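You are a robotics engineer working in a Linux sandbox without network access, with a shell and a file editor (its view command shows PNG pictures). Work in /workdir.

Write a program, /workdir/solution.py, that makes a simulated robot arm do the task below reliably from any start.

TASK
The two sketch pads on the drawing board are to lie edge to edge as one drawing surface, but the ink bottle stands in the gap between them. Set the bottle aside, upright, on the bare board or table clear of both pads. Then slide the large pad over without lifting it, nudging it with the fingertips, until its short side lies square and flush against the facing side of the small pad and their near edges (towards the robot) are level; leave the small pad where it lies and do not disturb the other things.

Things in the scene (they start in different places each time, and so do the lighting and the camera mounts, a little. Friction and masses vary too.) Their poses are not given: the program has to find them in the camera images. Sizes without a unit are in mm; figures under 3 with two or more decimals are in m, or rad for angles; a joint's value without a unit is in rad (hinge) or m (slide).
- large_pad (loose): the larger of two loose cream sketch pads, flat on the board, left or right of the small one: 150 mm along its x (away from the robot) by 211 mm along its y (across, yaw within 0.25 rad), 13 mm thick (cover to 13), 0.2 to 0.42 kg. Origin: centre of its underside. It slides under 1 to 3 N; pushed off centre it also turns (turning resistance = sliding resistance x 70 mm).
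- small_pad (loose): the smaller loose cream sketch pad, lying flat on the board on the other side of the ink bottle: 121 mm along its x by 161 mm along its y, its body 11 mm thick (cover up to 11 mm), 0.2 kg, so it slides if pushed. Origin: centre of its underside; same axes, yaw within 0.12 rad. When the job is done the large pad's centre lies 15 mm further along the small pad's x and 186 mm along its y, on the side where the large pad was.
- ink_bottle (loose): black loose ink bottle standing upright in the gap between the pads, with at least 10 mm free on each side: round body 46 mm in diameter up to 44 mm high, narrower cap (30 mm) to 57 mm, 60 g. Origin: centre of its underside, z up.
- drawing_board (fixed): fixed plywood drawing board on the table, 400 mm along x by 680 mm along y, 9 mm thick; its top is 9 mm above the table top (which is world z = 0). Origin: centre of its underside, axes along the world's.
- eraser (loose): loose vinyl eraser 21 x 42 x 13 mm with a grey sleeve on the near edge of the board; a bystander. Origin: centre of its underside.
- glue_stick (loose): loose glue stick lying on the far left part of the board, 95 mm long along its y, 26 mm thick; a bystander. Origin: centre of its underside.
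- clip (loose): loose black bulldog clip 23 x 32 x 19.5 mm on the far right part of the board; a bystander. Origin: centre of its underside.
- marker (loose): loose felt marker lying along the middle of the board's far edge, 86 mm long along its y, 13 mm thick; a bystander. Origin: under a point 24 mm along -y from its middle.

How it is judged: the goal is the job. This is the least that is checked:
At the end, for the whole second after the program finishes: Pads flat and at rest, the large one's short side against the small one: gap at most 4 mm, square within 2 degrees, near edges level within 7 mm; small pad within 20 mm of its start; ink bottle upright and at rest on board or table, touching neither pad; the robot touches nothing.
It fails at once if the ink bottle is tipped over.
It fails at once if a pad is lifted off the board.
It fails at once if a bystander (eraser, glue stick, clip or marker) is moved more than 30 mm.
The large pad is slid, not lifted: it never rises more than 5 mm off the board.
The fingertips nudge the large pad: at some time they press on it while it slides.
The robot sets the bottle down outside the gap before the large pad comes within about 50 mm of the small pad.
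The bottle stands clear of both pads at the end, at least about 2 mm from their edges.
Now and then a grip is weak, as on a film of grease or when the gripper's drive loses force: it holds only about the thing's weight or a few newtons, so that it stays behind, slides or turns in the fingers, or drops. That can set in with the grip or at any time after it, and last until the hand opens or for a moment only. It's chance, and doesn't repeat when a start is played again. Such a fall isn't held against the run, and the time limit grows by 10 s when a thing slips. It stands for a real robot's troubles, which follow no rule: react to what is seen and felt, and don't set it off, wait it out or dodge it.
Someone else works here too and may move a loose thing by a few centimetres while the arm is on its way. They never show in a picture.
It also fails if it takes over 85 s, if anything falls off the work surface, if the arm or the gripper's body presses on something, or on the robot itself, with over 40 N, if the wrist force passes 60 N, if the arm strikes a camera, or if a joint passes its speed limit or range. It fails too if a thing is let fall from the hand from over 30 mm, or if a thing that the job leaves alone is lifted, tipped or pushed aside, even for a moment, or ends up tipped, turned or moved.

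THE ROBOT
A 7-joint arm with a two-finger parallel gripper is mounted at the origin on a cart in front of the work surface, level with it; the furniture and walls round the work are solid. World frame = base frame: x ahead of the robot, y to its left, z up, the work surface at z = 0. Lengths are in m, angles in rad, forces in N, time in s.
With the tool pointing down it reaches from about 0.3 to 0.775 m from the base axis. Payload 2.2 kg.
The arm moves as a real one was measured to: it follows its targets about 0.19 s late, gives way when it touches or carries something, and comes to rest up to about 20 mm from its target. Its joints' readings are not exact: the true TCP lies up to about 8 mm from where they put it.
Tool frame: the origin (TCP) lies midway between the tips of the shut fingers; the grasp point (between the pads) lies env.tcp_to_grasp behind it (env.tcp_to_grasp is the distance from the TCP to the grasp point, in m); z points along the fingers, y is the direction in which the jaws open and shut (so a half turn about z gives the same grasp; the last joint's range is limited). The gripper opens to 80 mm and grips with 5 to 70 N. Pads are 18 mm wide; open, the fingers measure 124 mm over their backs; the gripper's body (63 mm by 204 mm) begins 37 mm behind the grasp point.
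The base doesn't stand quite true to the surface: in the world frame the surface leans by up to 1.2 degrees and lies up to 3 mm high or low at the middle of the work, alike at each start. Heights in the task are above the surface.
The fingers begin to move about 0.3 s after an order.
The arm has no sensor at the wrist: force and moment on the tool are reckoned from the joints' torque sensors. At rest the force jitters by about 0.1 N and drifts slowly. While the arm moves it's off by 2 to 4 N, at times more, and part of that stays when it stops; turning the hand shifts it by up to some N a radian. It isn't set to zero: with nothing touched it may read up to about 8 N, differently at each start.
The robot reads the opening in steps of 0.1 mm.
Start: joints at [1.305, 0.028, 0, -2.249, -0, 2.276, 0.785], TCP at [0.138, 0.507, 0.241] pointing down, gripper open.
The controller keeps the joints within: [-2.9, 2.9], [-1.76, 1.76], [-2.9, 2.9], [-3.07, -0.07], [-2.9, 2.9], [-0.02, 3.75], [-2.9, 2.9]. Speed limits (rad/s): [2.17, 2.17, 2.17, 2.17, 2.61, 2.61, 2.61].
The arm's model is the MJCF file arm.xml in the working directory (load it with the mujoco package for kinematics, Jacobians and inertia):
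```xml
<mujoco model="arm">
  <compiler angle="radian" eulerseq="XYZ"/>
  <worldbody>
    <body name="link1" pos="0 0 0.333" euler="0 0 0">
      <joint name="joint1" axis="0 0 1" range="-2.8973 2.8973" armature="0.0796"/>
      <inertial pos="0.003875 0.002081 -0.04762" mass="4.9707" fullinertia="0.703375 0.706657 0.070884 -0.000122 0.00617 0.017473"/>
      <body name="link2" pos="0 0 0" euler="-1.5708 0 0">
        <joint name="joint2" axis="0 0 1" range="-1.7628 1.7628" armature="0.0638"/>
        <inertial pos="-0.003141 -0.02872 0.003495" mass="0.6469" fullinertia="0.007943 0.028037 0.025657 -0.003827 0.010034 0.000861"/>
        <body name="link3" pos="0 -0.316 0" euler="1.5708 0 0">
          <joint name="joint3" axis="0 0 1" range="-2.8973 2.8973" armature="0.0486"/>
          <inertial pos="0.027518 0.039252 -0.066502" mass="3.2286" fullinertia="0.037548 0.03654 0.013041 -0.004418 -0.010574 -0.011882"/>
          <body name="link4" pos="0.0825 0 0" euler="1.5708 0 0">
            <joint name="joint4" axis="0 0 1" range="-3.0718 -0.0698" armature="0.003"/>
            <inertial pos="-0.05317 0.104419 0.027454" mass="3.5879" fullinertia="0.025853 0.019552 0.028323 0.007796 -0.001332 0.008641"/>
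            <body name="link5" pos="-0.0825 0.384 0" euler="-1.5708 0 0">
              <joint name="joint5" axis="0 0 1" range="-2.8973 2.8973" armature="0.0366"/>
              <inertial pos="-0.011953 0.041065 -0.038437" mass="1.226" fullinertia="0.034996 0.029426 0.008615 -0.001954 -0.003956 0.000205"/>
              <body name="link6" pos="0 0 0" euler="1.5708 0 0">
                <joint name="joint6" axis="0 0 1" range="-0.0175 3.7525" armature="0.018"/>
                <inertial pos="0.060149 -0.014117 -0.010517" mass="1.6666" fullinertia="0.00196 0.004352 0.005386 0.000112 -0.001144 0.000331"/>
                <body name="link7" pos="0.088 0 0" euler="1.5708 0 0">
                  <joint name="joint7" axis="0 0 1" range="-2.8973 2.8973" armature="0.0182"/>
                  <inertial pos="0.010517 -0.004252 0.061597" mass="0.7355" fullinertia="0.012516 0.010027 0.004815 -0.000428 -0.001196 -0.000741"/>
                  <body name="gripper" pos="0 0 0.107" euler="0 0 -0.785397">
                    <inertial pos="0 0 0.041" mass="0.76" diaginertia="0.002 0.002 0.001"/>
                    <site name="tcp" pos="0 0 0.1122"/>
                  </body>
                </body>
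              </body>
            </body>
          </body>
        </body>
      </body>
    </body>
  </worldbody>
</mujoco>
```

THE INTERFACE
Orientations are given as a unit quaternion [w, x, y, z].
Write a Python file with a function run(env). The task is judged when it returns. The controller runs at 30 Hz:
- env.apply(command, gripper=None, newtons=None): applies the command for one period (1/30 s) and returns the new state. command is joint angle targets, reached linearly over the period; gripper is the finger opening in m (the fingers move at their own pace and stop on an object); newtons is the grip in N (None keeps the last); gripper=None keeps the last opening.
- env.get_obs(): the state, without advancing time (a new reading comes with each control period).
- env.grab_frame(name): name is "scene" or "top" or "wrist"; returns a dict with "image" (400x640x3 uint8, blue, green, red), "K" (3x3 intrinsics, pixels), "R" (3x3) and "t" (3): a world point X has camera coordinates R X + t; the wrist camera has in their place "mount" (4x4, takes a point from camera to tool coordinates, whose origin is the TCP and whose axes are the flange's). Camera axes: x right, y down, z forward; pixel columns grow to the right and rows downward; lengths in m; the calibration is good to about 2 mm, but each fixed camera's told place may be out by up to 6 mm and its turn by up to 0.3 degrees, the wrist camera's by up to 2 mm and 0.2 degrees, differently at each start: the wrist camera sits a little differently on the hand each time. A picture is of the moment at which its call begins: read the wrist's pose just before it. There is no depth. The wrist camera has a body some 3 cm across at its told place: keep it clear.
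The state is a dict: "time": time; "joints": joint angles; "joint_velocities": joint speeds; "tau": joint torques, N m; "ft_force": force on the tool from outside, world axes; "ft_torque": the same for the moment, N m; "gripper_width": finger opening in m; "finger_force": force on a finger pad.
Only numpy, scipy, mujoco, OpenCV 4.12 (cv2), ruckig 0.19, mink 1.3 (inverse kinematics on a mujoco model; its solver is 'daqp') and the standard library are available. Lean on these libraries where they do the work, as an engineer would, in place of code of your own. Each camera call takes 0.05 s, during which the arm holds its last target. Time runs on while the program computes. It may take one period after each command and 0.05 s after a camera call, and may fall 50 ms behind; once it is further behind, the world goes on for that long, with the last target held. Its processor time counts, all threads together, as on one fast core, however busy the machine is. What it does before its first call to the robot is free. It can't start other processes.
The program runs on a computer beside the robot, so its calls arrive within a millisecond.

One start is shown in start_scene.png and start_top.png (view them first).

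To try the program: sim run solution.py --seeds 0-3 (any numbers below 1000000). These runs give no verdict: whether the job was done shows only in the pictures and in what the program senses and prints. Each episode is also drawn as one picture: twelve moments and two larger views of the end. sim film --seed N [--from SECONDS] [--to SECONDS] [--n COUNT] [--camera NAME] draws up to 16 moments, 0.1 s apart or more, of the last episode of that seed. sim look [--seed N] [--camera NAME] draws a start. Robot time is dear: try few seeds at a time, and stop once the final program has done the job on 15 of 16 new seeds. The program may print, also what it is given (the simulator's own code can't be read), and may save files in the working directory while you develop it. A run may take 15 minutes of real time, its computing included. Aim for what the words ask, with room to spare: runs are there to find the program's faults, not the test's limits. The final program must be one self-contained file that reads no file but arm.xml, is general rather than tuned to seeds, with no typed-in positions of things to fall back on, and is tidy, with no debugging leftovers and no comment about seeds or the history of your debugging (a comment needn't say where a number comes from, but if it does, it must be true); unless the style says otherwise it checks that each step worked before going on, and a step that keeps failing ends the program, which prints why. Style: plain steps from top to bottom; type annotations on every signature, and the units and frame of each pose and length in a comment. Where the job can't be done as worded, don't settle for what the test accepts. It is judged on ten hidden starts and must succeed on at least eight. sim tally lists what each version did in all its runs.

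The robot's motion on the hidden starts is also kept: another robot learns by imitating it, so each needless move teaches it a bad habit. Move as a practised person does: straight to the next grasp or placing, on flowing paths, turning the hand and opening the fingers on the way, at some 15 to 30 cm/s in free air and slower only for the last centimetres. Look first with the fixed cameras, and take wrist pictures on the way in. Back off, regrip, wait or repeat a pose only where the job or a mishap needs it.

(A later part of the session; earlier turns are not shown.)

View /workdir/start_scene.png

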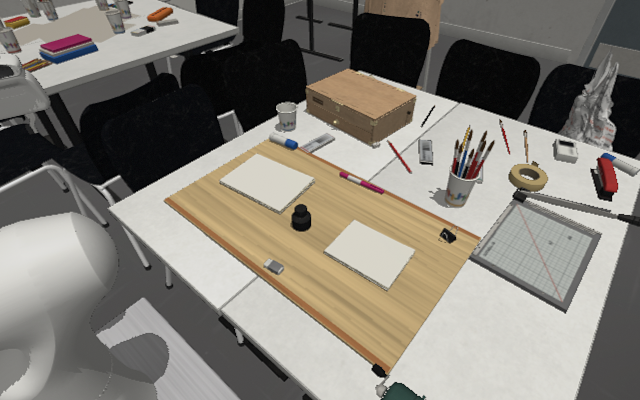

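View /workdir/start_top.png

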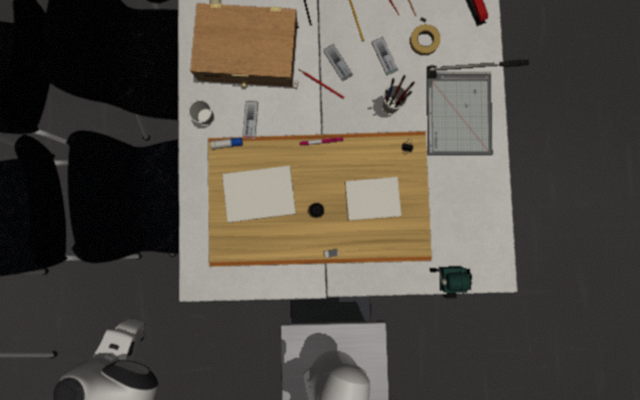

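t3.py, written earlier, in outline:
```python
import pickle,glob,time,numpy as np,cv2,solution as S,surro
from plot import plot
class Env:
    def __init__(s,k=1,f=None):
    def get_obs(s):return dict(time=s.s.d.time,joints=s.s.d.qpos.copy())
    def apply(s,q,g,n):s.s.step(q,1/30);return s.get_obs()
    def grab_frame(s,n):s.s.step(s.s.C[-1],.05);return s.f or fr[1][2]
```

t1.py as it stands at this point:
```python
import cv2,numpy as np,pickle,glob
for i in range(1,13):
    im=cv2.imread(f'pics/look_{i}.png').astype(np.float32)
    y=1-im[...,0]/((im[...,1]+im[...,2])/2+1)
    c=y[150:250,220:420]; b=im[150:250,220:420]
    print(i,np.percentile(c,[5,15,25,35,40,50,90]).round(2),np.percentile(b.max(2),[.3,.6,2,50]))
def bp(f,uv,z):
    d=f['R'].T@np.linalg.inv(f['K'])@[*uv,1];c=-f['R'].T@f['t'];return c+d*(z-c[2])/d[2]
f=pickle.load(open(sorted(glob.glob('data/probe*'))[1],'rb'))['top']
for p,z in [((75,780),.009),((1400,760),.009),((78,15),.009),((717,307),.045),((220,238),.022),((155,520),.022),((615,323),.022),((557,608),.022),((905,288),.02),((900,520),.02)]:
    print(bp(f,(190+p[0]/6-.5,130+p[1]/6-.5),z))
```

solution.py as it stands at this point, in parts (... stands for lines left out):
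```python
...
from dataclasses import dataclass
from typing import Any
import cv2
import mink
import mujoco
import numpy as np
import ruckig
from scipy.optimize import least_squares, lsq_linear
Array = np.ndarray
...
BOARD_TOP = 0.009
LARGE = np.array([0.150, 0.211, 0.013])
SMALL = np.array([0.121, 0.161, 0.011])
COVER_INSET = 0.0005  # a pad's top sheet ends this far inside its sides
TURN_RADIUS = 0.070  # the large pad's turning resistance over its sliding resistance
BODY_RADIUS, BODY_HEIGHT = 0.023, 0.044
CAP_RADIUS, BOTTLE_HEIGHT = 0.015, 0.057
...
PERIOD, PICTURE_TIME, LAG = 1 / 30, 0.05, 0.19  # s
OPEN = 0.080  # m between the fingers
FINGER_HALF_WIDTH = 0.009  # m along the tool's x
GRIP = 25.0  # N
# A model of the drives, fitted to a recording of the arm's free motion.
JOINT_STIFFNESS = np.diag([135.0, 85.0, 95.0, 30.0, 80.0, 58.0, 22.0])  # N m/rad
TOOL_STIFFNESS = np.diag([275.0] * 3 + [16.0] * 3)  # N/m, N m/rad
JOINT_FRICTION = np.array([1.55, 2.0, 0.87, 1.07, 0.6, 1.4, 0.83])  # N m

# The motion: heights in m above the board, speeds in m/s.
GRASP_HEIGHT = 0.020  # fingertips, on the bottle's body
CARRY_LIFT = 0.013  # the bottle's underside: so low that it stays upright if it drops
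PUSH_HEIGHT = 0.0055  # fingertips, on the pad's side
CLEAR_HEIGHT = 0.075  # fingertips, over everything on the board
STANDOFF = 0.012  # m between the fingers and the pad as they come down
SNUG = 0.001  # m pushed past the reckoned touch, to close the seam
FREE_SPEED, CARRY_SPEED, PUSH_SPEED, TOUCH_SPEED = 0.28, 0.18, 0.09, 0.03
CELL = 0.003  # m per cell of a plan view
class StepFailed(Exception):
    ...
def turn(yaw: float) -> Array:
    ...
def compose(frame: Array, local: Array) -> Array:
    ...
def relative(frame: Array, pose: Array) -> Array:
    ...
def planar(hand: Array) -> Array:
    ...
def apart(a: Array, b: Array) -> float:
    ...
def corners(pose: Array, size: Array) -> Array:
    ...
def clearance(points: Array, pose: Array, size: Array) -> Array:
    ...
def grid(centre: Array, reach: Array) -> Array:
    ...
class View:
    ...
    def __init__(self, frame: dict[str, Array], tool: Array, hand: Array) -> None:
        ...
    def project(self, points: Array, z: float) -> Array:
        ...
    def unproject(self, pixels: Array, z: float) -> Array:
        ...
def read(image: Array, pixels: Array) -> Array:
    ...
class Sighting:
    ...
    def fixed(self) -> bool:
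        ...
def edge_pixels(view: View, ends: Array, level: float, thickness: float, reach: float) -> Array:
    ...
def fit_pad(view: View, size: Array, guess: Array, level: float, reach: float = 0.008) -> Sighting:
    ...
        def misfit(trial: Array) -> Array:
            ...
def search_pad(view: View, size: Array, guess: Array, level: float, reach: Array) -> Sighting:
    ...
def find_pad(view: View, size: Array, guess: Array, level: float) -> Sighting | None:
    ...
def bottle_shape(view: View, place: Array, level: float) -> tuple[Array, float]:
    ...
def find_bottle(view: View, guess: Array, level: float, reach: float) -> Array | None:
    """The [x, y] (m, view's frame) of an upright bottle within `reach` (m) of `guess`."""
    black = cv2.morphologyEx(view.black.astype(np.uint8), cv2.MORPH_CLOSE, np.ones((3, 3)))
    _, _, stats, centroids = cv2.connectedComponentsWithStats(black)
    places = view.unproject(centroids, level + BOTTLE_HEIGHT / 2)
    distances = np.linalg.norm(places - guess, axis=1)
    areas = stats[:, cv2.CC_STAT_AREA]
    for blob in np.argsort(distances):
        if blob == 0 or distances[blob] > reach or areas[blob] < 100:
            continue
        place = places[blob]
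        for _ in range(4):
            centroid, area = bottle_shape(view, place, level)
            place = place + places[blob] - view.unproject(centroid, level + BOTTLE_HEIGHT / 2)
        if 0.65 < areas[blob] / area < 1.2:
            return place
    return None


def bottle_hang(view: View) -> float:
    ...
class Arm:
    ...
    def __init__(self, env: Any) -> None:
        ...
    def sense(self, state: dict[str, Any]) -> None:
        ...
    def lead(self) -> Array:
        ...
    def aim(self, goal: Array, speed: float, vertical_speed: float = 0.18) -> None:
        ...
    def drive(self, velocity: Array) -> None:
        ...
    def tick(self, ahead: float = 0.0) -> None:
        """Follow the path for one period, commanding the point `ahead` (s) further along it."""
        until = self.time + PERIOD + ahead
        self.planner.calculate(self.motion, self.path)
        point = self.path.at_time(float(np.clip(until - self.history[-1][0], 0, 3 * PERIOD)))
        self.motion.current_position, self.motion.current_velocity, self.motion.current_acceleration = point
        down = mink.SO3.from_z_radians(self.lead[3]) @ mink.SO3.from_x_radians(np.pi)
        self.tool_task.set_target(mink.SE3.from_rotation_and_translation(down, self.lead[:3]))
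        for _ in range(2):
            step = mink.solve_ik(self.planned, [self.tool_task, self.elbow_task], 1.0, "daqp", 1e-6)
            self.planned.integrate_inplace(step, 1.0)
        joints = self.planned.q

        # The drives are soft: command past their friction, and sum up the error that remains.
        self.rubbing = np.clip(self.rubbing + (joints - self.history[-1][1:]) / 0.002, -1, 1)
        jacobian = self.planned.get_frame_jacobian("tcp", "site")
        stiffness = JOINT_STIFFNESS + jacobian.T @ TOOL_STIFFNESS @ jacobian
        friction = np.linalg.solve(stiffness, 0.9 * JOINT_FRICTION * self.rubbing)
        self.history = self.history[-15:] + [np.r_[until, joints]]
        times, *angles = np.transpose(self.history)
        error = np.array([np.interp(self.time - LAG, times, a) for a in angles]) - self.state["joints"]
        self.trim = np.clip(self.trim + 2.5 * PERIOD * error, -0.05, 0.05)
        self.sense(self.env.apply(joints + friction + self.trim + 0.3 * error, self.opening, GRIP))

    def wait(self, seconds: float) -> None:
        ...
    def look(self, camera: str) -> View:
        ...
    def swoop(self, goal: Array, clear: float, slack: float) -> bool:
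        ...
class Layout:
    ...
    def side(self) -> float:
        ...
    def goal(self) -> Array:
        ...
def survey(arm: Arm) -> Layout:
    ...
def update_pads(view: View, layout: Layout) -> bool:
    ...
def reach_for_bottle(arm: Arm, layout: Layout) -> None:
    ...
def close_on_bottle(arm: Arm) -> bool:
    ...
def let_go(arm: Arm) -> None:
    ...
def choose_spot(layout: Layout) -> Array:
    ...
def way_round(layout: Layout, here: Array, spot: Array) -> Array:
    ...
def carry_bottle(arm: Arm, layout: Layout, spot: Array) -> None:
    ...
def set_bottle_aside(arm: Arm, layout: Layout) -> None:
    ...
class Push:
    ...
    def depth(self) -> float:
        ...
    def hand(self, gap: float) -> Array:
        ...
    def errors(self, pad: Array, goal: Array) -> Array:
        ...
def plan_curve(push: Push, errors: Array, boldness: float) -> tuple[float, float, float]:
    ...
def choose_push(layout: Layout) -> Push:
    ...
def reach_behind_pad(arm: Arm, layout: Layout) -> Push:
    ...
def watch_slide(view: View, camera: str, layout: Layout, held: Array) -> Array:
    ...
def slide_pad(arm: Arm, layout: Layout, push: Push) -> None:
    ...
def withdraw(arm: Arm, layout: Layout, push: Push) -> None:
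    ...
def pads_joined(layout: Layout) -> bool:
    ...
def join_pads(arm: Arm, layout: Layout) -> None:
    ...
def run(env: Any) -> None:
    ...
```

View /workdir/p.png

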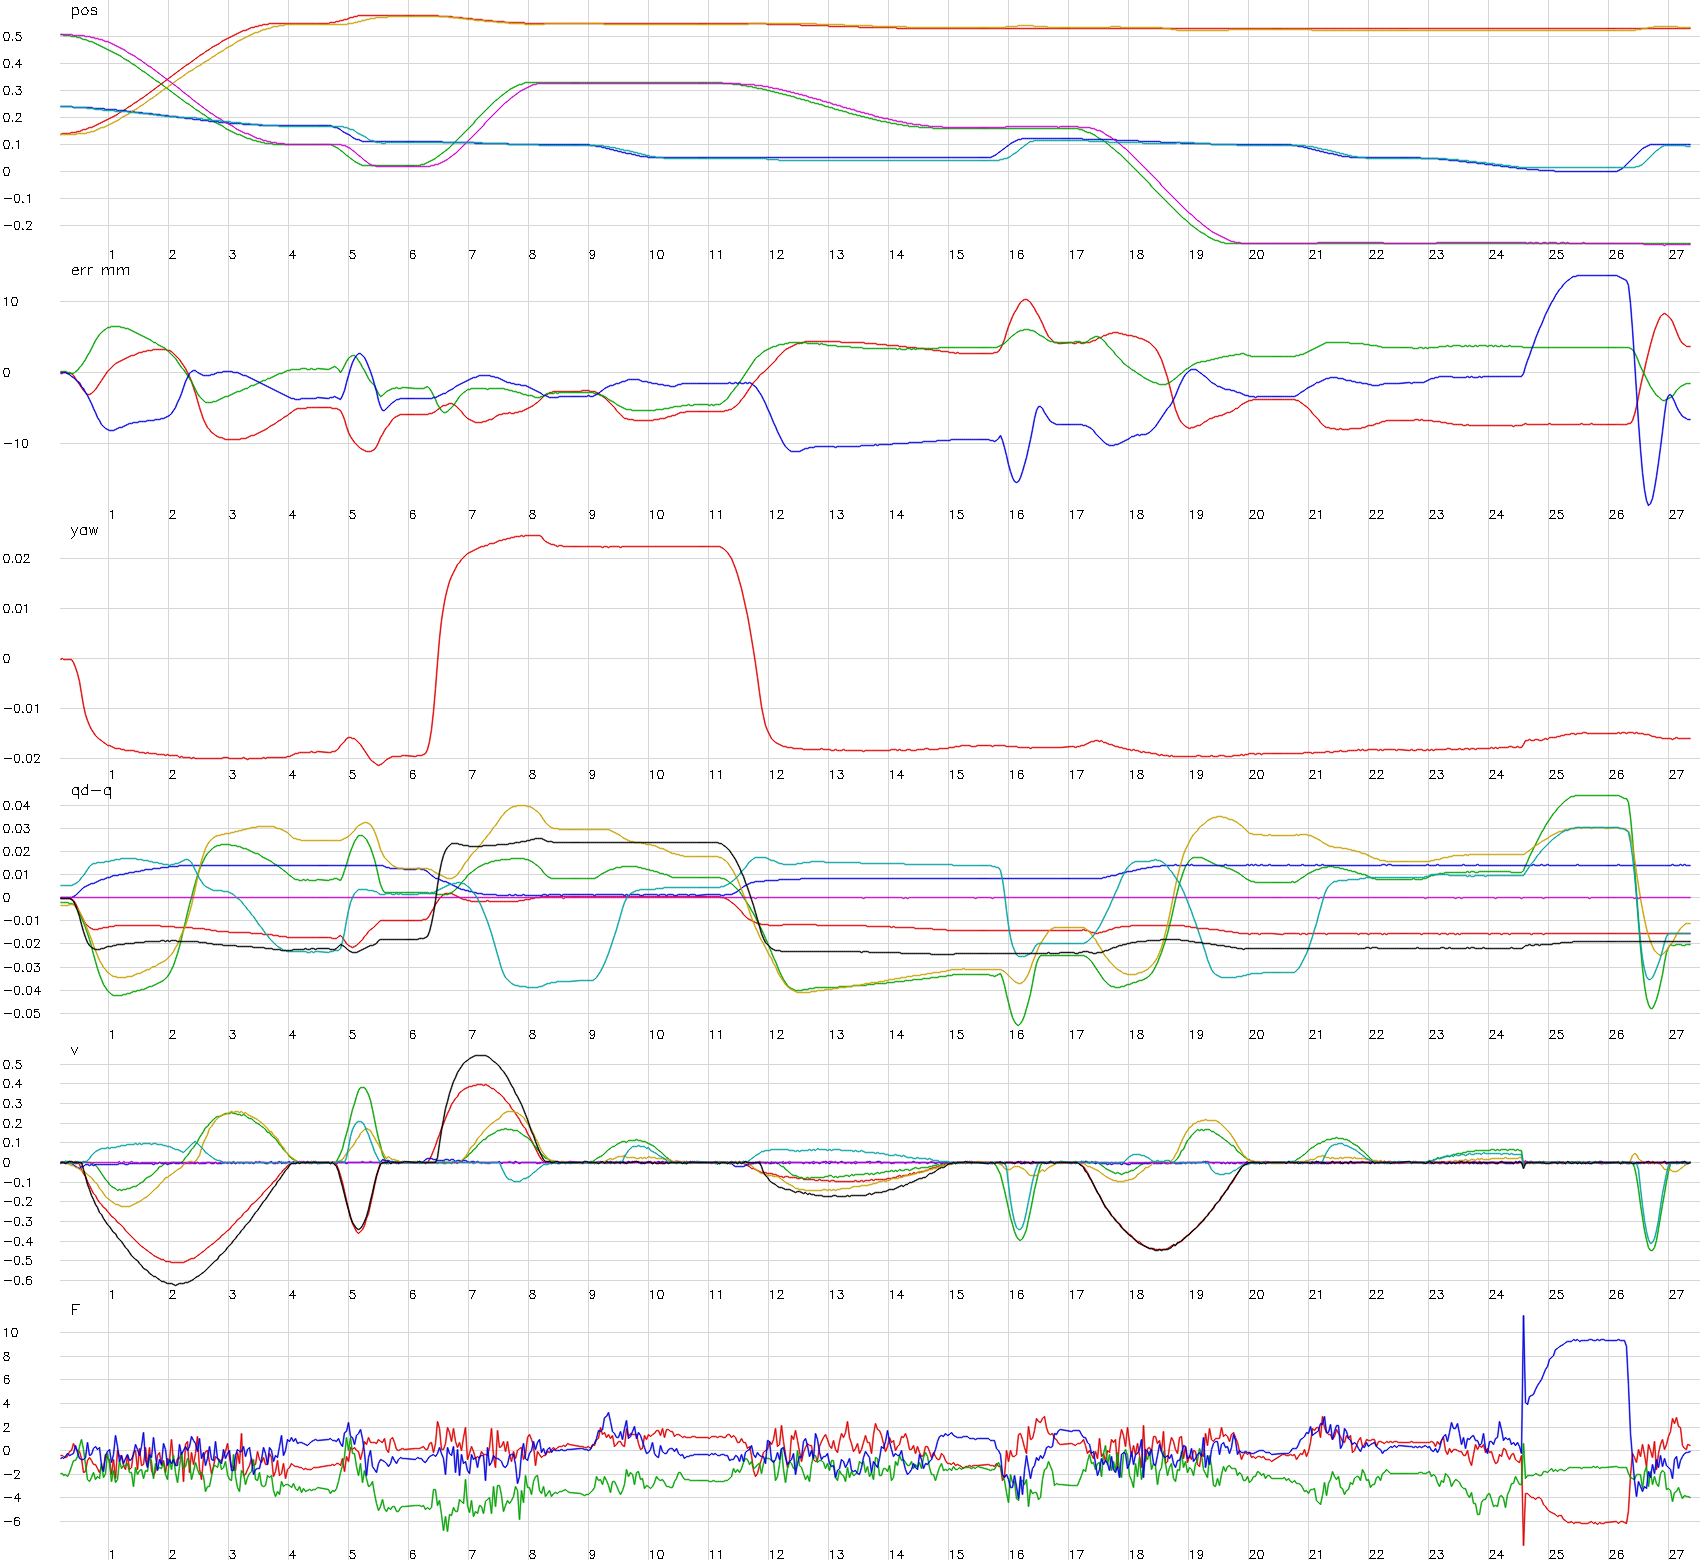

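```bash
cd /workdir; sed -i 's/areas\[blob\] < 100/areas[blob] < 50/; s/if 0.65 < areas\[blob\] \/ area < 1.2:/if abs(np.sqrt(areas[blob]) - np.sqrt(area)) < 4 + 0.1 * np.sqrt(area):  # px, allowing for blur/' solution.py
cat > t4.py <<'E'
from t3 import *
for i in range(1,13):
    f=dict(fr[1][2]);f['image']=cv2.imread(f'pics/look_{i}.png');a=S.Arm(Env(f=f));L=S.survey(a);v=a.look('top');u,w=v.project(L.bottle,.04).astype(int)
    p=S.choose_push(L);e=p.errors(L.large,L.goal)
    print(i-1,v.black[w-15:w+15,u-15:u+15].sum(),S.bottle_shape(v,L.bottle,.009)[1],S.relative(L.goal,L.large),p.closing,p.offset,np.round(S.plan_curve(p,e,.8),2),L.bottle,S.choose_spot(L))
E
python t4.py; python t3.py
```

View /workdir/p.png

```text
0 153 222.0 [ 0.0144 -0.178   0.2268] True 0.0075 [ 0.01 -1.95  0.  ] [0.4957 0.0137] [0.3792 0.0661]
1 149 235.0 [-0.0076 -0.1918 -0.0705] True 0.0 [-0.01  0.46  0.  ] [0.5798 0.0461] [0.6862 0.19  ]
2 139 221.0 [-0.001  -0.1757 -0.139 ] True -0.0075 [-0.    2.04  0.  ] [0.5573 0.0223] [0.6808 0.1581]
3 140 221.0 [-0.0511 -0.1656  0.1897] True 0.015 [  0.12 -11.37   0.17] [0.5143 0.0324] [0.4066 0.1014]
4 140 221.0 [-0.02    0.1689 -0.1957] True -0.015 [-0.03  5.95  0.04] [0.4742 0.0482] [ 0.3751 -0.0266]
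5 141 231.0 [-0.0361  0.157  -0.1638] True -0.015 [-0.08  8.82  0.1 ] [0.5819 0.0436] [ 0.6592 -0.099 ]
6 145 235.0 [ 0.0316  0.1843 -0.1684] True 0.0 [ 0.01 -0.86  0.01] [0.5888 0.0357] [ 0.6876 -0.1125]
7 152 232.0 [ 0.0325 -0.1897  0.2144] True 0.0 [ 0.01 -0.12  0.01] [0.5522 0.0588] [0.679  0.2051]
8 139 217.0 [ 0.0035  0.1757 -0.0058] True 0.0 [ 0.01 -0.41  0.  ] [0.5065 0.0503] [0.373  0.1364]
9 145 219.0 [-0.0396  0.1811 -0.0371] True -0.0075 [-0.06  5.7   0.05] [0.5111 0.017 ] [ 0.3976 -0.1127]
10 129 231.0 [-0.0484  0.1669  0.1017] True -0.0075 [-0.04  4.78  0.06] [0.5699 0.065 ] [ 0.6823 -0.0862]
[ 0.5281  0.2126 -0.2304] [ 0.5268 -0.1311 -0.0666] [0.5819 0.0436] 0.05281424522399902
[ 0.6592 -0.099 ] Push(heading=-1.5707963267948966, offset=np.float64(-0.015), closing=True) 0.006520271301269531
[ 0.5701  0.2078 -0.0824] [ 0.5561 -0.1648  0.0869] [0.5779 0.0305] 0.04990196228027344
[ 0.6828 -0.1136] Push(heading=-1.5707963267948966, offset=np.float64(0.0), closing=True) 0.00620579719543457
[ 0.5322  0.2123 -0.145 ] [ 0.5557 -0.1345  0.0518] [0.4915 0.0426] 0.04967188835144043
[ 0.3911 -0.0328] Push(heading=-1.5707963267948966, offset=np.float64(-0.015), closing=True) 0.006208658218383789
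[ 0.5281  0.2126 -0.2302] [ 0.5268 -0.1311 -0.067 ] [0.5816 0.0433] 0.04676985740661621
[ 0.6592 -0.099 ] Push(heading=-1.5707963267948966, offset=np.float64(-0.015), closing=True) 0.006230831146240234
wrist [0.1378 0.5062 0.2393 1.305 ] 0.002
    None 0.024
    None 0.012
    None 0.001
top [0.1378 0.5062 0.2393 1.3049] 0.002
    Sighting(pose=array([ 0.528 ,  0.2126, -0.2301]), level=0.008999288989034624, sides=array([ True,  True,  True,  True])) 0.004
    Sighting(pose=array([ 0.5268, -0.1311, -0.0671]), level=0.008999532165336974, sides=array([ True,  True,  True,  True])) 0.004
    [0.5816 0.0433] 0.002
wrist [0.5451 0.1005 0.1664 1.5513] 0.001
    Sighting(pose=array([ 0.5345,  0.2142, -0.2156]), level=0.008041591652203842, sides=array([ True, False,  True,  True])) 0.006
    Sighting(pose=array([ 0.5401, -0.1324, -0.0491]), level=0.009810751282035672, sides=array([ True,  True,  True, False])) 0.021
    [0.5917 0.0441] 0.002
top [0.5451 0.1005 0.1664 1.5512] 0.001
    Sighting(pose=array([ 0.5277,  0.2117, -0.2313]), level=0.008999981346938333, sides=array([ True,  True,  True, False])) 0.005
    Sighting(pose=array([ 0.5268, -0.131 , -0.0669]), level=0.008999540874078922, sides=array([ True,  True,  True,  True])) 0.004
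    None 0.004
wrist [0.5741 0.0178 0.1063 1.5505] 0.001
    Sighting(pose=array([ 0.5218,  0.2187, -0.2381]), level=0.18454190071894977, sides=array([ True, False, False,  True])) 0.029
    Sighting(pose=array([ 0.5378, -0.1337, -0.0461]), level=0.008331075528613539, sides=array([ True,  True,  True, False])) 0.024
    [0.5889 0.0451] 0.002
top [0.5741 0.0178 0.1063 1.5504] 0.001
    Sighting(pose=array([ 0.5278,  0.2117, -0.2297]), level=0.008999893051194372, sides=array([ True,  True,  True, False])) 0.005
    Sighting(pose=array([ 0.5268, -0.1303, -0.0661]), level=0.008999823925572022, sides=array([ True, False,  True,  True])) 0.004
    None 0.003
wrist [0.5474 0.3272 0.0966 1.3924] 0.001
    Sighting(pose=array([ 0.5371,  0.2158, -0.2158]), level=0.010344741998614475, sides=array([ True,  True,  True, False])) 0.029
    None 0.014
    None 0.001
top [0.5474 0.3272 0.0967 1.3924] 0.001
    Sighting(pose=array([ 0.5282,  0.2134, -0.231 ]), level=0.008999650098547848, sides=array([ True,  True,  True,  True])) 0.005
    Sighting(pose=array([ 0.5268, -0.131 , -0.0673]), level=0.008999540071601059, sides=array([ True,  True,  True,  True])) 0.004
    [0.5816 0.0433] 0.002
wrist [0.5445 0.3254 0.0485 1.3924] 0.001
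    Sighting(pose=array([ 0.5357,  0.216 , -0.2305]), level=0.009844345628934662, sides=array([ True,  True,  True, False])) 0.032
    None 0.014
    None 0.001
top [0.5445 0.3254 0.0485 1.3924] 0.001
    Sighting(pose=array([ 0.5282,  0.2136, -0.2294]), level=0.008999872067227847, sides=array([ True, False,  True,  True])) 0.005
    Sighting(pose=array([ 0.5268, -0.131 , -0.0672]), level=0.00899954376963325, sides=array([ True,  True,  True,  True])) 0.004
    [0.5816 0.0433] 0.003
wrist [0.5327 0.1635 0.0406 1.5525] 0.001
    Sighting(pose=array([ 0.5347,  0.217 , -0.2066]), level=0.009342214253801377, sides=array([ True, False,  True,  True])) 0.008
    None 0.013
    None 0.001
top [0.5327 0.1635 0.0406 1.5526] 0.001
    Sighting(pose=array([ 0.5278,  0.2118, -0.2291]), level=0.008999857389634665, sides=array([ True,  True, False,  True])) 0.005
    Sighting(pose=array([ 0.5268, -0.131 , -0.0666]), level=0.008999526606513483, sides=array([ True,  True,  True,  True])) 0.004
    [0.5816 0.0433] 0.002
wrist [0.5341 0.1642 0.1127 1.5522] 0.001
    Sighting(pose=array([ 0.5352,  0.2171, -0.2078]), level=0.009520182082826824, sides=array([ True, False,  True,  True])) 0.008
    None 0.013
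    [0.5922 0.0453] 0.002
top [0.5341 0.1642 0.1127 1.5523] 0.001
    Sighting(pose=array([ 0.5279,  0.2119, -0.2288]), level=0.00899981828066463, sides=array([ True,  True, False,  True])) 0.005
    Sighting(pose=array([ 0.5268, -0.1311, -0.067 ]), level=0.008999531347661596, sides=array([ True,  True,  True,  True])) 0.004
    [0.5816 0.0433] 0.002
wrist [ 0.5262 -0.2678  0.0966  1.5509] 0.001
    None 0.016
    Sighting(pose=array([ 0.5324, -0.1337, -0.0476]), level=0.008611090403453257, sides=array([ True, False,  True,  True])) 0.007
    None 0.001
top [ 0.5263 -0.2678  0.0967  1.5511] 0.001
    Sighting(pose=array([ 0.5281,  0.2127, -0.23  ]), level=0.008999327349816857, sides=array([ True,  True,  True,  True])) 0.004
    Sighting(pose=array([ 0.5268, -0.1313, -0.0686]), level=0.008999832580260858, sides=array([ True,  True,  True, False])) 0.004
    [0.5815 0.0433] 0.002
wrist [ 0.5233 -0.2666  0.0485  1.5518] 0.001
    None 0.015
    Sighting(pose=array([ 0.5327, -0.1329, -0.0506]), level=0.009354529538835489, sides=array([ True, False,  True,  True])) 0.007
    None 0.001
top [ 0.5234 -0.2665  0.0485  1.5518] 0.001
    Sighting(pose=array([ 0.5281,  0.2127, -0.23  ]), level=0.008999324671641802, sides=array([ True,  True,  True,  True])) 0.004
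    Sighting(pose=array([ 0.5266, -0.1315, -0.0679]), level=0.008999899752850715, sides=array([ True,  True,  True, False])) 0.004
    [0.5815 0.0433] 0.003
wrist [ 0.5227 -0.2665  0.0136  1.5551] 0.001
    None 0.015
    Sighting(pose=array([ 0.5334, -0.1323, -0.056 ]), level=0.009959617395703137, sides=array([ True, False,  True,  True])) 0.025
    None 0.001
top [ 0.5227 -0.2665  0.0136  1.5551] 0.001
    Sighting(pose=array([ 0.5281,  0.2127, -0.2301]), level=0.008999310368449871, sides=array([ True,  True,  True,  True])) 0.004
    Sighting(pose=array([ 0.5265, -0.1315, -0.0699]), level=0.008999908859934399, sides=array([ True,  True,  True,  True])) 0.004
    [0.5815 0.0433] 0.002
wrist [ 0.5336 -0.2715  0.0934  1.554 ] 0.001
    None 0.016
    Sighting(pose=array([ 0.5322, -0.1339, -0.0472]), level=0.008343089176347868, sides=array([ True, False,  True,  True])) 0.006
    None 0.001
top [ 0.5336 -0.2715  0.0934  1.5541] 0.001
    Sighting(pose=array([ 0.5281,  0.2127, -0.2303]), level=0.008999319031479382, sides=array([ True,  True,  True,  True])) 0.004
    Sighting(pose=array([ 0.5268, -0.1315, -0.0626]), level=0.008999957541204568, sides=array([ True,  True,  True, False])) 0.004
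    [0.5815 0.0433] 0.002
Traceback (most recent call last):
  File "/workdir/t4.py", line 3, in <module>
    f=dict(fr[1][2]);f['image']=cv2.imread(f'pics/look_{i}.png');a=S.Arm(Env(f=f));L=S.survey(a);v=a.look('top');u,w=v.project(L.bottle,.04).astype(int)
                                                                                     ~~~~~~~~^^^
  File "/workdir/solution.py", line 422, in survey
    raise StepFailed("the top camera does not show both pads")
solution.StepFailed: the top camera does not show both pads
```

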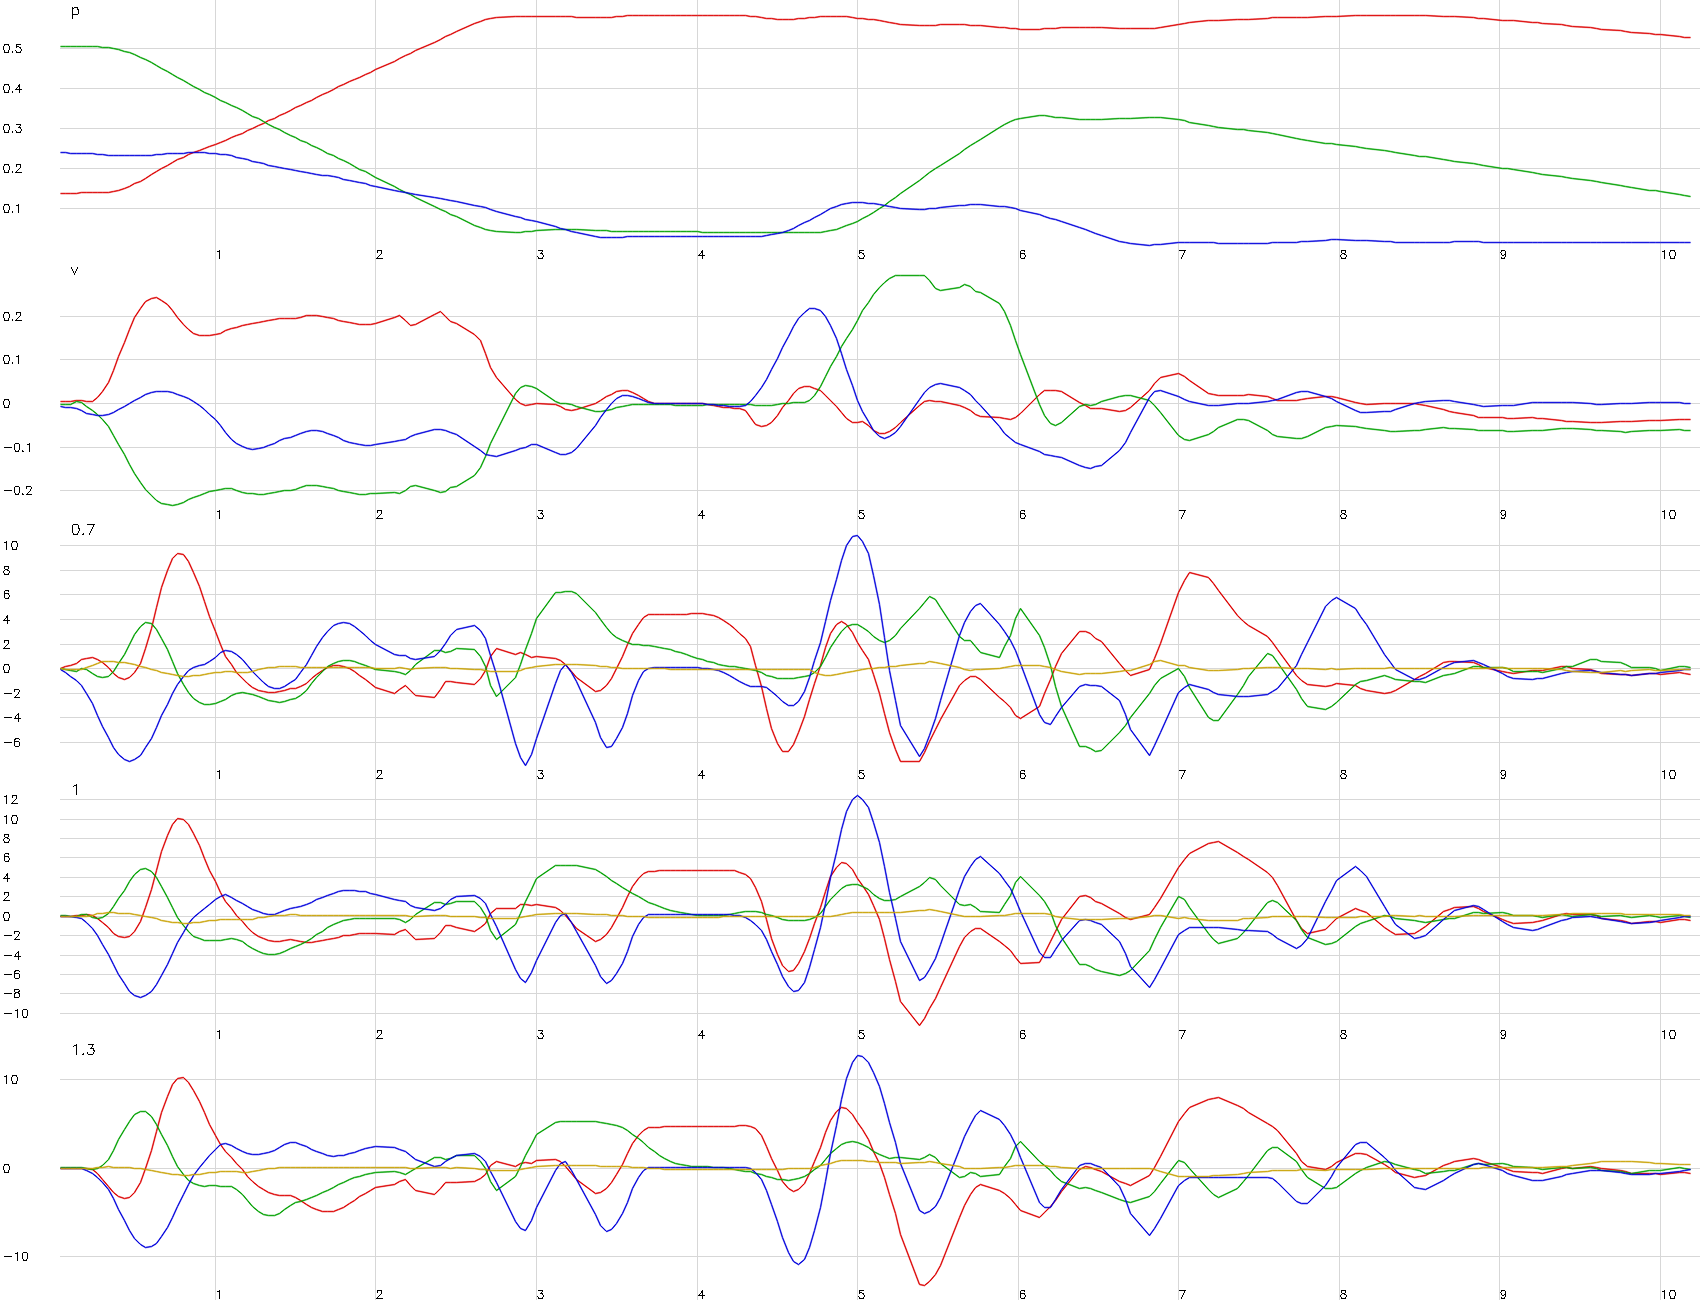

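```bash
cd /workdir; python - <<'E'
s=open('solution.py').read()
a=s.index("        joints = self.planned.q\n");b=s.index("    def wait(")
s=s[:a]+'''        self.history = self.history[-15:] + [np.r_[until, self.planned.q]]
        self.sense(self.env.apply(self.command(until), self.opening, GRIP))

    def planned_at(self, time: float) -> Array:
        """The planned joint angles (rad) at a recent time (s)."""
        times, *angles = np.transpose(self.history)
        return np.array([np.interp(time, times, angle) for angle in angles])

    def command(self, time: float) -> Array:
        """Joint targets (rad) for `time` (s) that make the soft drives follow the plan, LAG late."""
        step = 2 * PERIOD
        before, joints, after = (self.planned_at(time + DEAD_TIME - LAG + i * step) for i in (-1, 0, 1))
        velocity, acceleration = (after - before) / (2 * step), (after - 2 * joints + before) / step**2
        elapsed = time - self.history[-2][0]
        self.rubbing = np.clip(self.rubbing + velocity * elapsed / 0.001, -1, 1)
        jacobian = self.planned.get_frame_jacobian("tcp", "site")
        stiffness = JOINT_STIFFNESS + jacobian.T @ TOOL_STIFFNESS @ jacobian
        damping = JOINT_DAMPING + jacobian.T @ TOOL_DAMPING @ jacobian
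        torque = self.planned.get_inertia_matrix() @ acceleration + damping @ velocity + JOINT_FRICTION * self.rubbing
        error = self.planned_at(self.time - LAG) - self.state["joints"]
        self.trim = np.clip(self.trim + 2.5 * elapsed * error, -0.05, 0.05)
        return joints + np.linalg.solve(stiffness, torque) + self.trim + 0.3 * error

'''+s[b:]
s=s.replace("JOINT_FRICTION = np","JOINT_DAMPING = np.diag([13.9, 13.5, 12.8, 5.7, 5.0, 4.2, 1.7])  # N m s/rad\nTOOL_DAMPING = np.diag([9.7] * 3 + [1.9] * 3)  # N s/m, N m s/rad\nDEAD_TIME = 0.10  # s\nJOINT_FRICTION = np")
open('solution.py','w').write(s)
E
python t3.py | tail -3
cat > t5.py <<'E'
from t3 import *
from scipy.optimize import least_squares
a=S.Arm(Env());L=S.survey(a);D=[]
for n,o,f in fr:
    if n!='wrist':continue
    a.sense(o);v=S.View(f,a.tool,a.hand);print(a.tool[2])
    for k,(sz,g) in enumerate(((S.LARGE,L.large),(S.SMALL,L.small))):
        s=S.find_pad(v,sz,g,.009)
        if s and s.sides.sum()>=3:
            c=S.corners(s.pose,sz)
            for i in range(4):
                if s.sides[i]:D.append((v,k,sz,i,S.edge_pixels(v,c[[i,(i+1)%4]],s.level,sz[2],.003)))
N=np.array([[1,0],[0,1],[-1,0],[0,-1]])
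def res(p,k1):
    r=[]
    for v,k,sz,i,px in D:
        c=v.intrinsics[:2,2];u=(px-c)/v.intrinsics[0,0];px=c+(px-c)*(1+k1*p[10]*(u**2).sum(1)[:,None])
        X=v.unproject(px,.02);z=p[6]+(X-[.55,0])@p[7:9]+sz[2];X=v.unproject(px,z[:,None]);P=p[3*k:3*k+3]
        r.append(((X-P[:2])@S.turn(P[2]))@N[i]-sz[i%2]/2+p[9])
    return np.concatenate(r)*1e3
for k1 in(0,1):
    r=least_squares(res,np.r_[L.large,L.small,.009,0,0,0,0],loss='soft_l1',f_scale=.3,args=(k1,),x_scale=.01);print(r.x,np.median(abs(r.fun)))
f=dict(fr[1][2]);f['image']=cv2.imread('pics/look_12.png');v=S.View(f,a.tool,a.hand)
for sz in(S.LARGE,S.SMALL):print(S.search_pad(v,sz,np.array([.55,.03,0]),.009,np.array([.14,.28])))
cv2.imwrite('m.png',np.vstack([cv2.resize(x[130:285,190:450],None,fx=5,fy=5,interpolation=0) for x in (f['image'],np.dstack([v.wood*255,v.black*255,v.wood*0]).astype(np.uint8))]))
E
python t5.py
```

View /workdir/p.png

View /workdir/m.png

```text
    Sighting(pose=array([ 0.5281,  0.2127, -0.2303]), level=0.008999319031479382, sides=array([ True,  True,  True,  True])) 0.006
    Sighting(pose=array([ 0.5268, -0.1315, -0.0626]), level=0.008999957541204568, sides=array([ True,  True,  True, False])) 0.005
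    [0.5815 0.0433] 0.003
[-0.0037 -0.     -1.      0.2393]
[-0.0018  0.0071 -1.      0.1664]
[-0.0055 -0.0119 -0.9999  0.1063]
[ 0.0092  0.0116 -0.9999  0.0966]
[-0.0094 -0.0097 -0.9999  0.0485]
[-0.009  -0.0143 -0.9999  0.0406]
[-0.0002  0.0082 -1.      0.1127]
[-0.0108  0.0084 -0.9999  0.0966]
[ 0.0003 -0.0178 -0.9998  0.0485]
[-0.0005 -0.0182 -0.9998  0.0136]
[-0.0085  0.0027 -1.      0.0934]
[ 0.535   0.2147 -0.222   0.5354 -0.1331 -0.0865  0.0085  0.003  -0.0013  0.0002  0.    ] 0.7673047219580341
[ 0.535   0.2142 -0.2206  0.5353 -0.1334 -0.0874  0.0073  0.0016 -0.001   0.0003 -0.0285] 0.7522035995197415
Sighting(pose=array([ 0.5048,  0.2191, -0.232 ]), level=0.009000848245568622, sides=array([ True,  True,  True,  True]))
Sighting(pose=array([ 0.5344, -0.1562, -0.0378]), level=0.009000573646084978, sides=array([ True,  True,  True,  True]))
```

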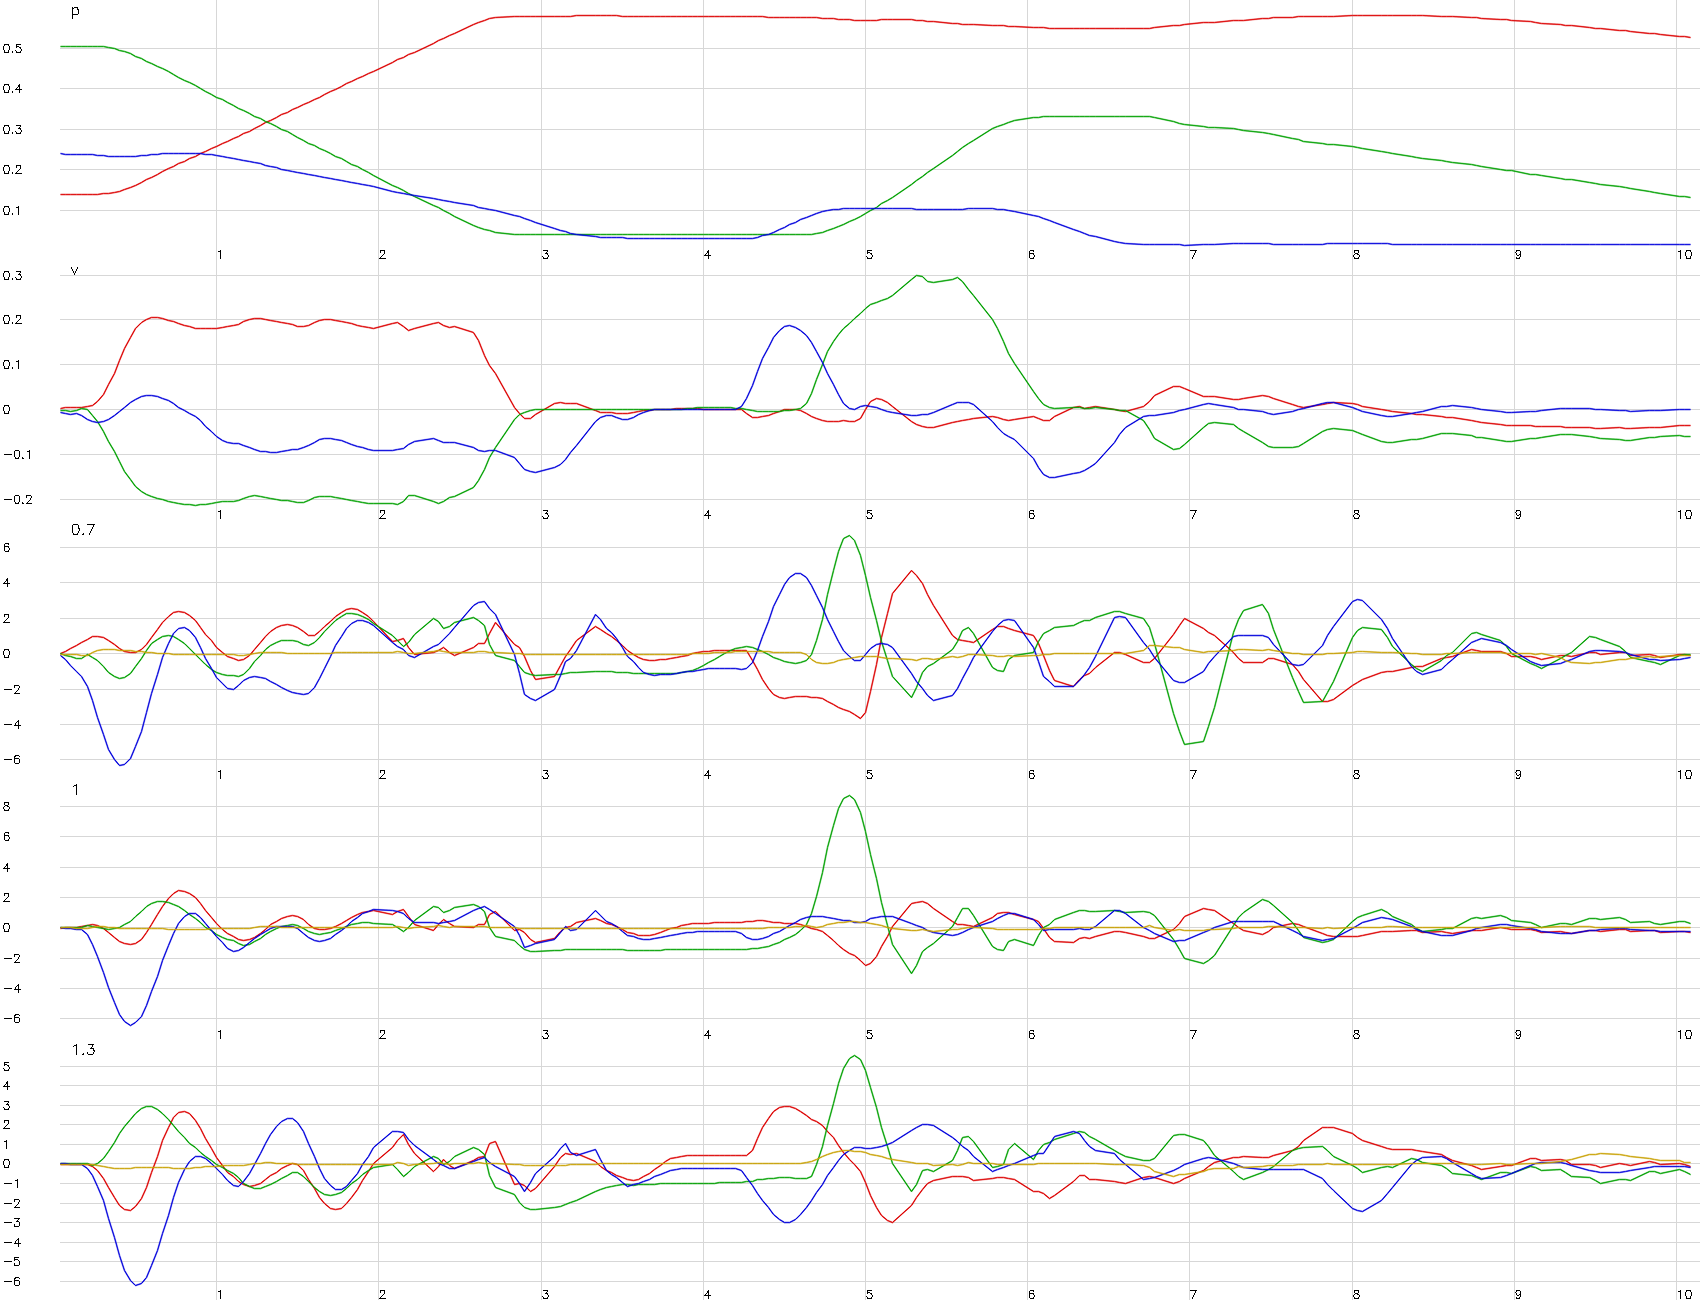

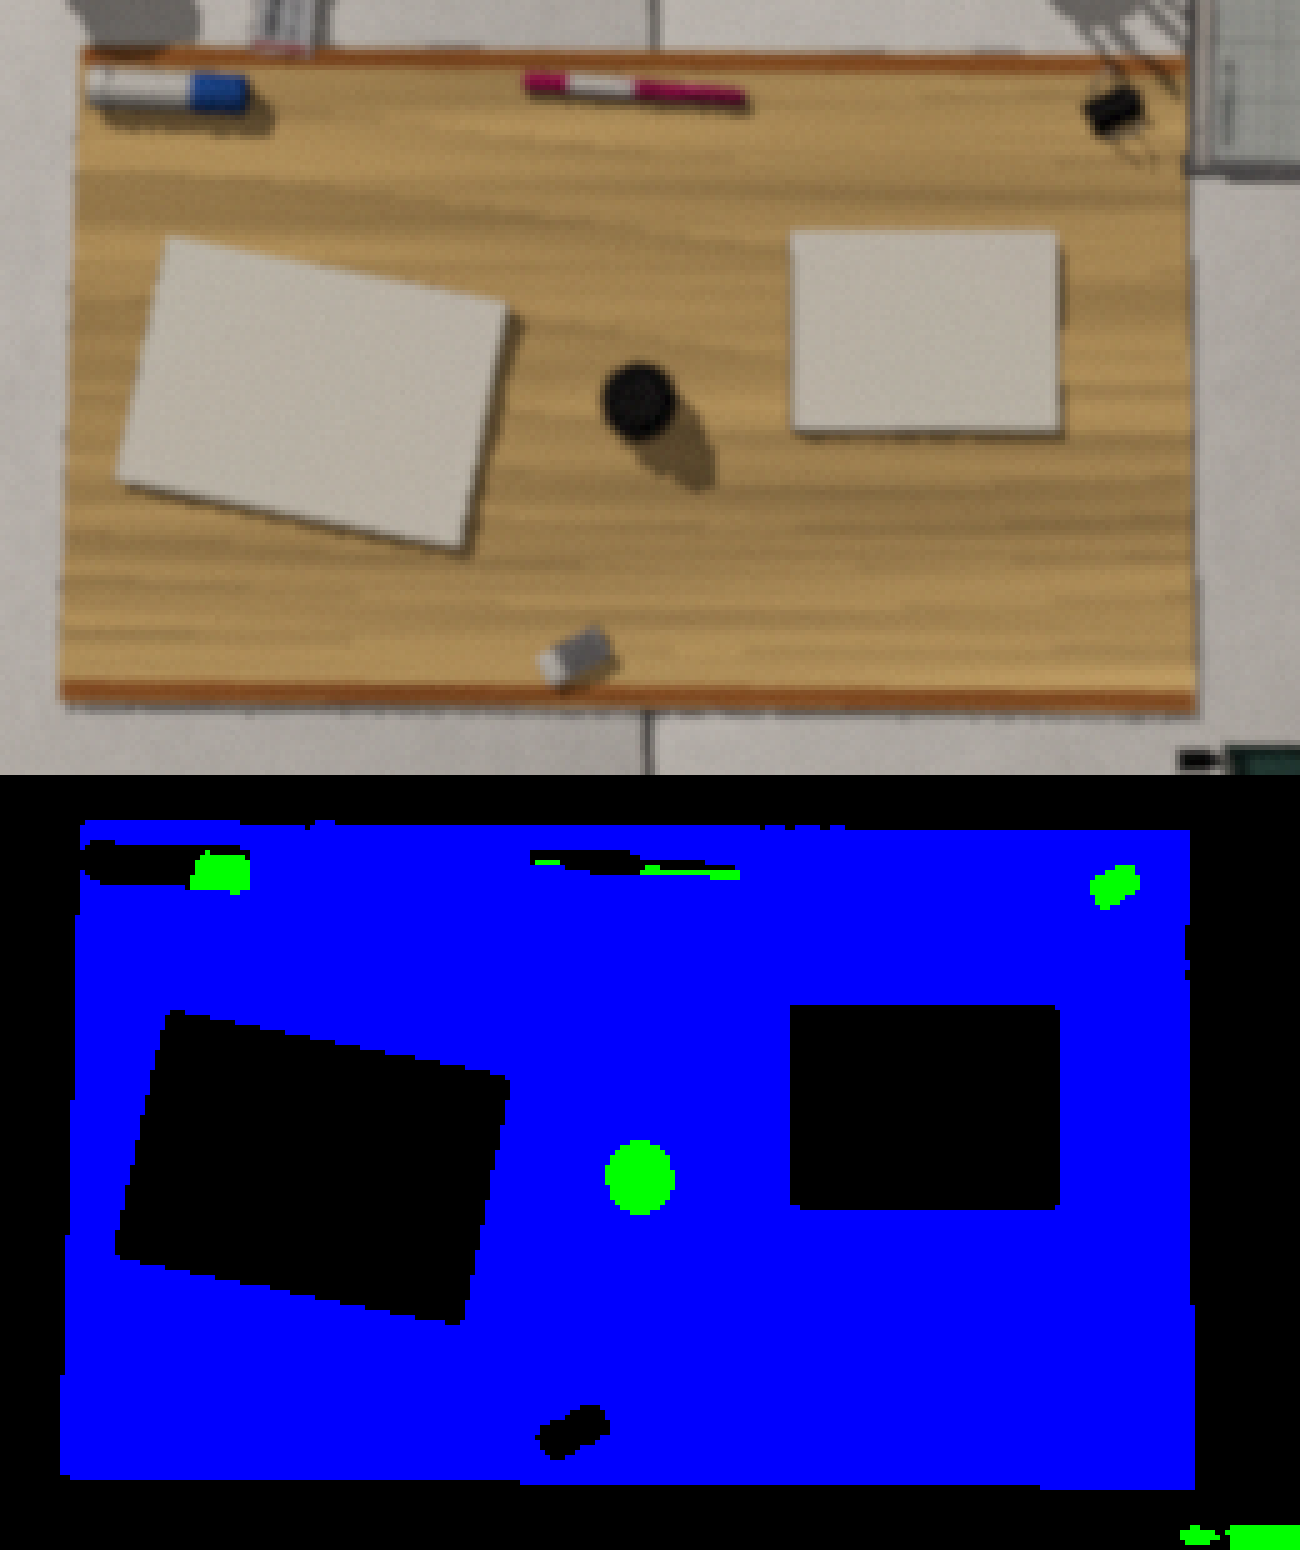

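```bash
cd /workdir; cat >> t5.py <<'E'
o,_=cv2.findContours(v.wood.astype(np.uint8),cv2.RETR_EXTERNAL,cv2.CHAIN_APPROX_SIMPLE);m=cv2.minAreaRect(max(o,key=cv2.contourArea));b=np.r_[v.unproject(np.array(m[0]),.009),0];print(m,b)
for sz in(S.LARGE,S.SMALL):print(S.search_pad(v,sz,b,.009,np.array([.14,.28])))
for v,k,sz,i,px in D:
    X=v.unproject(px,.009+sz[2]);l=cv2.fitLine(np.float32(X*1e3),cv2.DIST_WELSCH,.5,.01,.001).ravel();an=(np.arctan2(l[1],l[0])+.8)%(np.pi/2)-.8
    print(v.hand,k,i,len(px),round(an,4),np.median(abs((X*1e3-l[2:])@[-l[1],l[0]])).round(2))
E
python t5.py | tail -42
```

```text
[-0.0005 -0.0182 -0.9998  0.0136]
[-0.0085  0.0027 -1.      0.0934]
[ 0.535   0.2147 -0.222   0.5354 -0.1331 -0.0865  0.0085  0.003  -0.0013  0.0002  0.    ] 0.7673047219580341
[ 0.535   0.2142 -0.2206  0.5353 -0.1334 -0.0874  0.0073  0.0016 -0.001   0.0003 -0.0285] 0.7522035995197415
Sighting(pose=array([ 0.5048,  0.2191, -0.232 ]), level=0.009000848245568622, sides=array([ True,  True,  True,  True]))
Sighting(pose=array([ 0.5344, -0.1562, -0.0378]), level=0.009000573646084978, sides=array([ True,  True,  True,  True]))
((315.5451354980469, 205.39752197265625), (226.20481872558594, 131.62115478515625), 0.5617052912712097) [0.5081 0.0248 0.    ]
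Sighting(pose=array([ 0.5038,  0.2201, -0.2146]), level=0.009000735583259834, sides=array([False,  True,  True, False]))
Sighting(pose=array([ 0.5344, -0.1562, -0.0379]), level=0.009000575645472754, sides=array([ True,  True,  True,  True]))
[0.5451 0.1005 0.1664 1.5513] 0 0 59 -0.2071 0.06
[0.5451 0.1005 0.1664 1.5513] 0 2 40 -0.2135 0.07
[0.5451 0.1005 0.1664 1.5513] 0 3 67 -0.2256 0.1
[0.5451 0.1005 0.1664 1.5513] 1 0 39 -0.0379 0.08
[0.5451 0.1005 0.1664 1.5513] 1 1 57 -0.0709 0.46
[0.5451 0.1005 0.1664 1.5513] 1 2 41 -0.0416 0.07
[0.5741 0.0178 0.1063 1.5505] 1 0 41 -0.0405 0.09
[0.5741 0.0178 0.1063 1.5505] 1 1 52 -0.0687 0.36
[0.5741 0.0178 0.1063 1.5505] 1 2 16 -0.0501 0.03
[0.5474 0.3272 0.0966 1.3924] 0 0 43 -0.2132 0.05
[0.5474 0.3272 0.0966 1.3924] 0 1 72 -0.2265 0.05
[0.5474 0.3272 0.0966 1.3924] 0 2 45 -0.2083 0.03
[0.5445 0.3254 0.0485 1.3924] 0 0 13 -0.2155 0.04
[0.5445 0.3254 0.0485 1.3924] 0 1 72 -0.2309 0.02
[0.5445 0.3254 0.0485 1.3924] 0 2 14 -0.2068 0.02
[0.5327 0.1635 0.0406 1.5525] 0 0 56 -0.2057 0.15
[0.5327 0.1635 0.0406 1.5525] 0 2 64 -0.206 0.02
[0.5327 0.1635 0.0406 1.5525] 0 3 35 -0.2736 0.08
[0.5341 0.1642 0.1127 1.5522] 0 0 83 -0.2067 0.13
[0.5341 0.1642 0.1127 1.5522] 0 2 66 -0.2079 0.03
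[0.5341 0.1642 0.1127 1.5522] 0 3 54 -0.2386 0.12
[ 0.5262 -0.2678  0.0966  1.5509] 1 0 25 -0.0269 0.05
[ 0.5262 -0.2678  0.0966  1.5509] 1 2 24 -0.0504 0.02
[ 0.5262 -0.2678  0.0966  1.5509] 1 3 57 -0.0484 0.05
[ 0.5233 -0.2666  0.0485  1.5518] 1 0 21 -0.0114 0.02
[ 0.5233 -0.2666  0.0485  1.5518] 1 2 21 -0.05 0.01
[ 0.5233 -0.2666  0.0485  1.5518] 1 3 57 -0.0512 0.11
[ 0.5227 -0.2665  0.0136  1.5551] 1 0 11 0.0055 0.02
[ 0.5227 -0.2665  0.0136  1.5551] 1 2 18 -0.051 0.01
[ 0.5227 -0.2665  0.0136  1.5551] 1 3 58 -0.0563 0.15
[ 0.5336 -0.2715  0.0934  1.554 ] 1 0 25 -0.0285 0.06
[ 0.5336 -0.2715  0.0934  1.554 ] 1 2 22 -0.0497 0.02
[ 0.5336 -0.2715  0.0934  1.554 ] 1 3 57 -0.048 0.04
```

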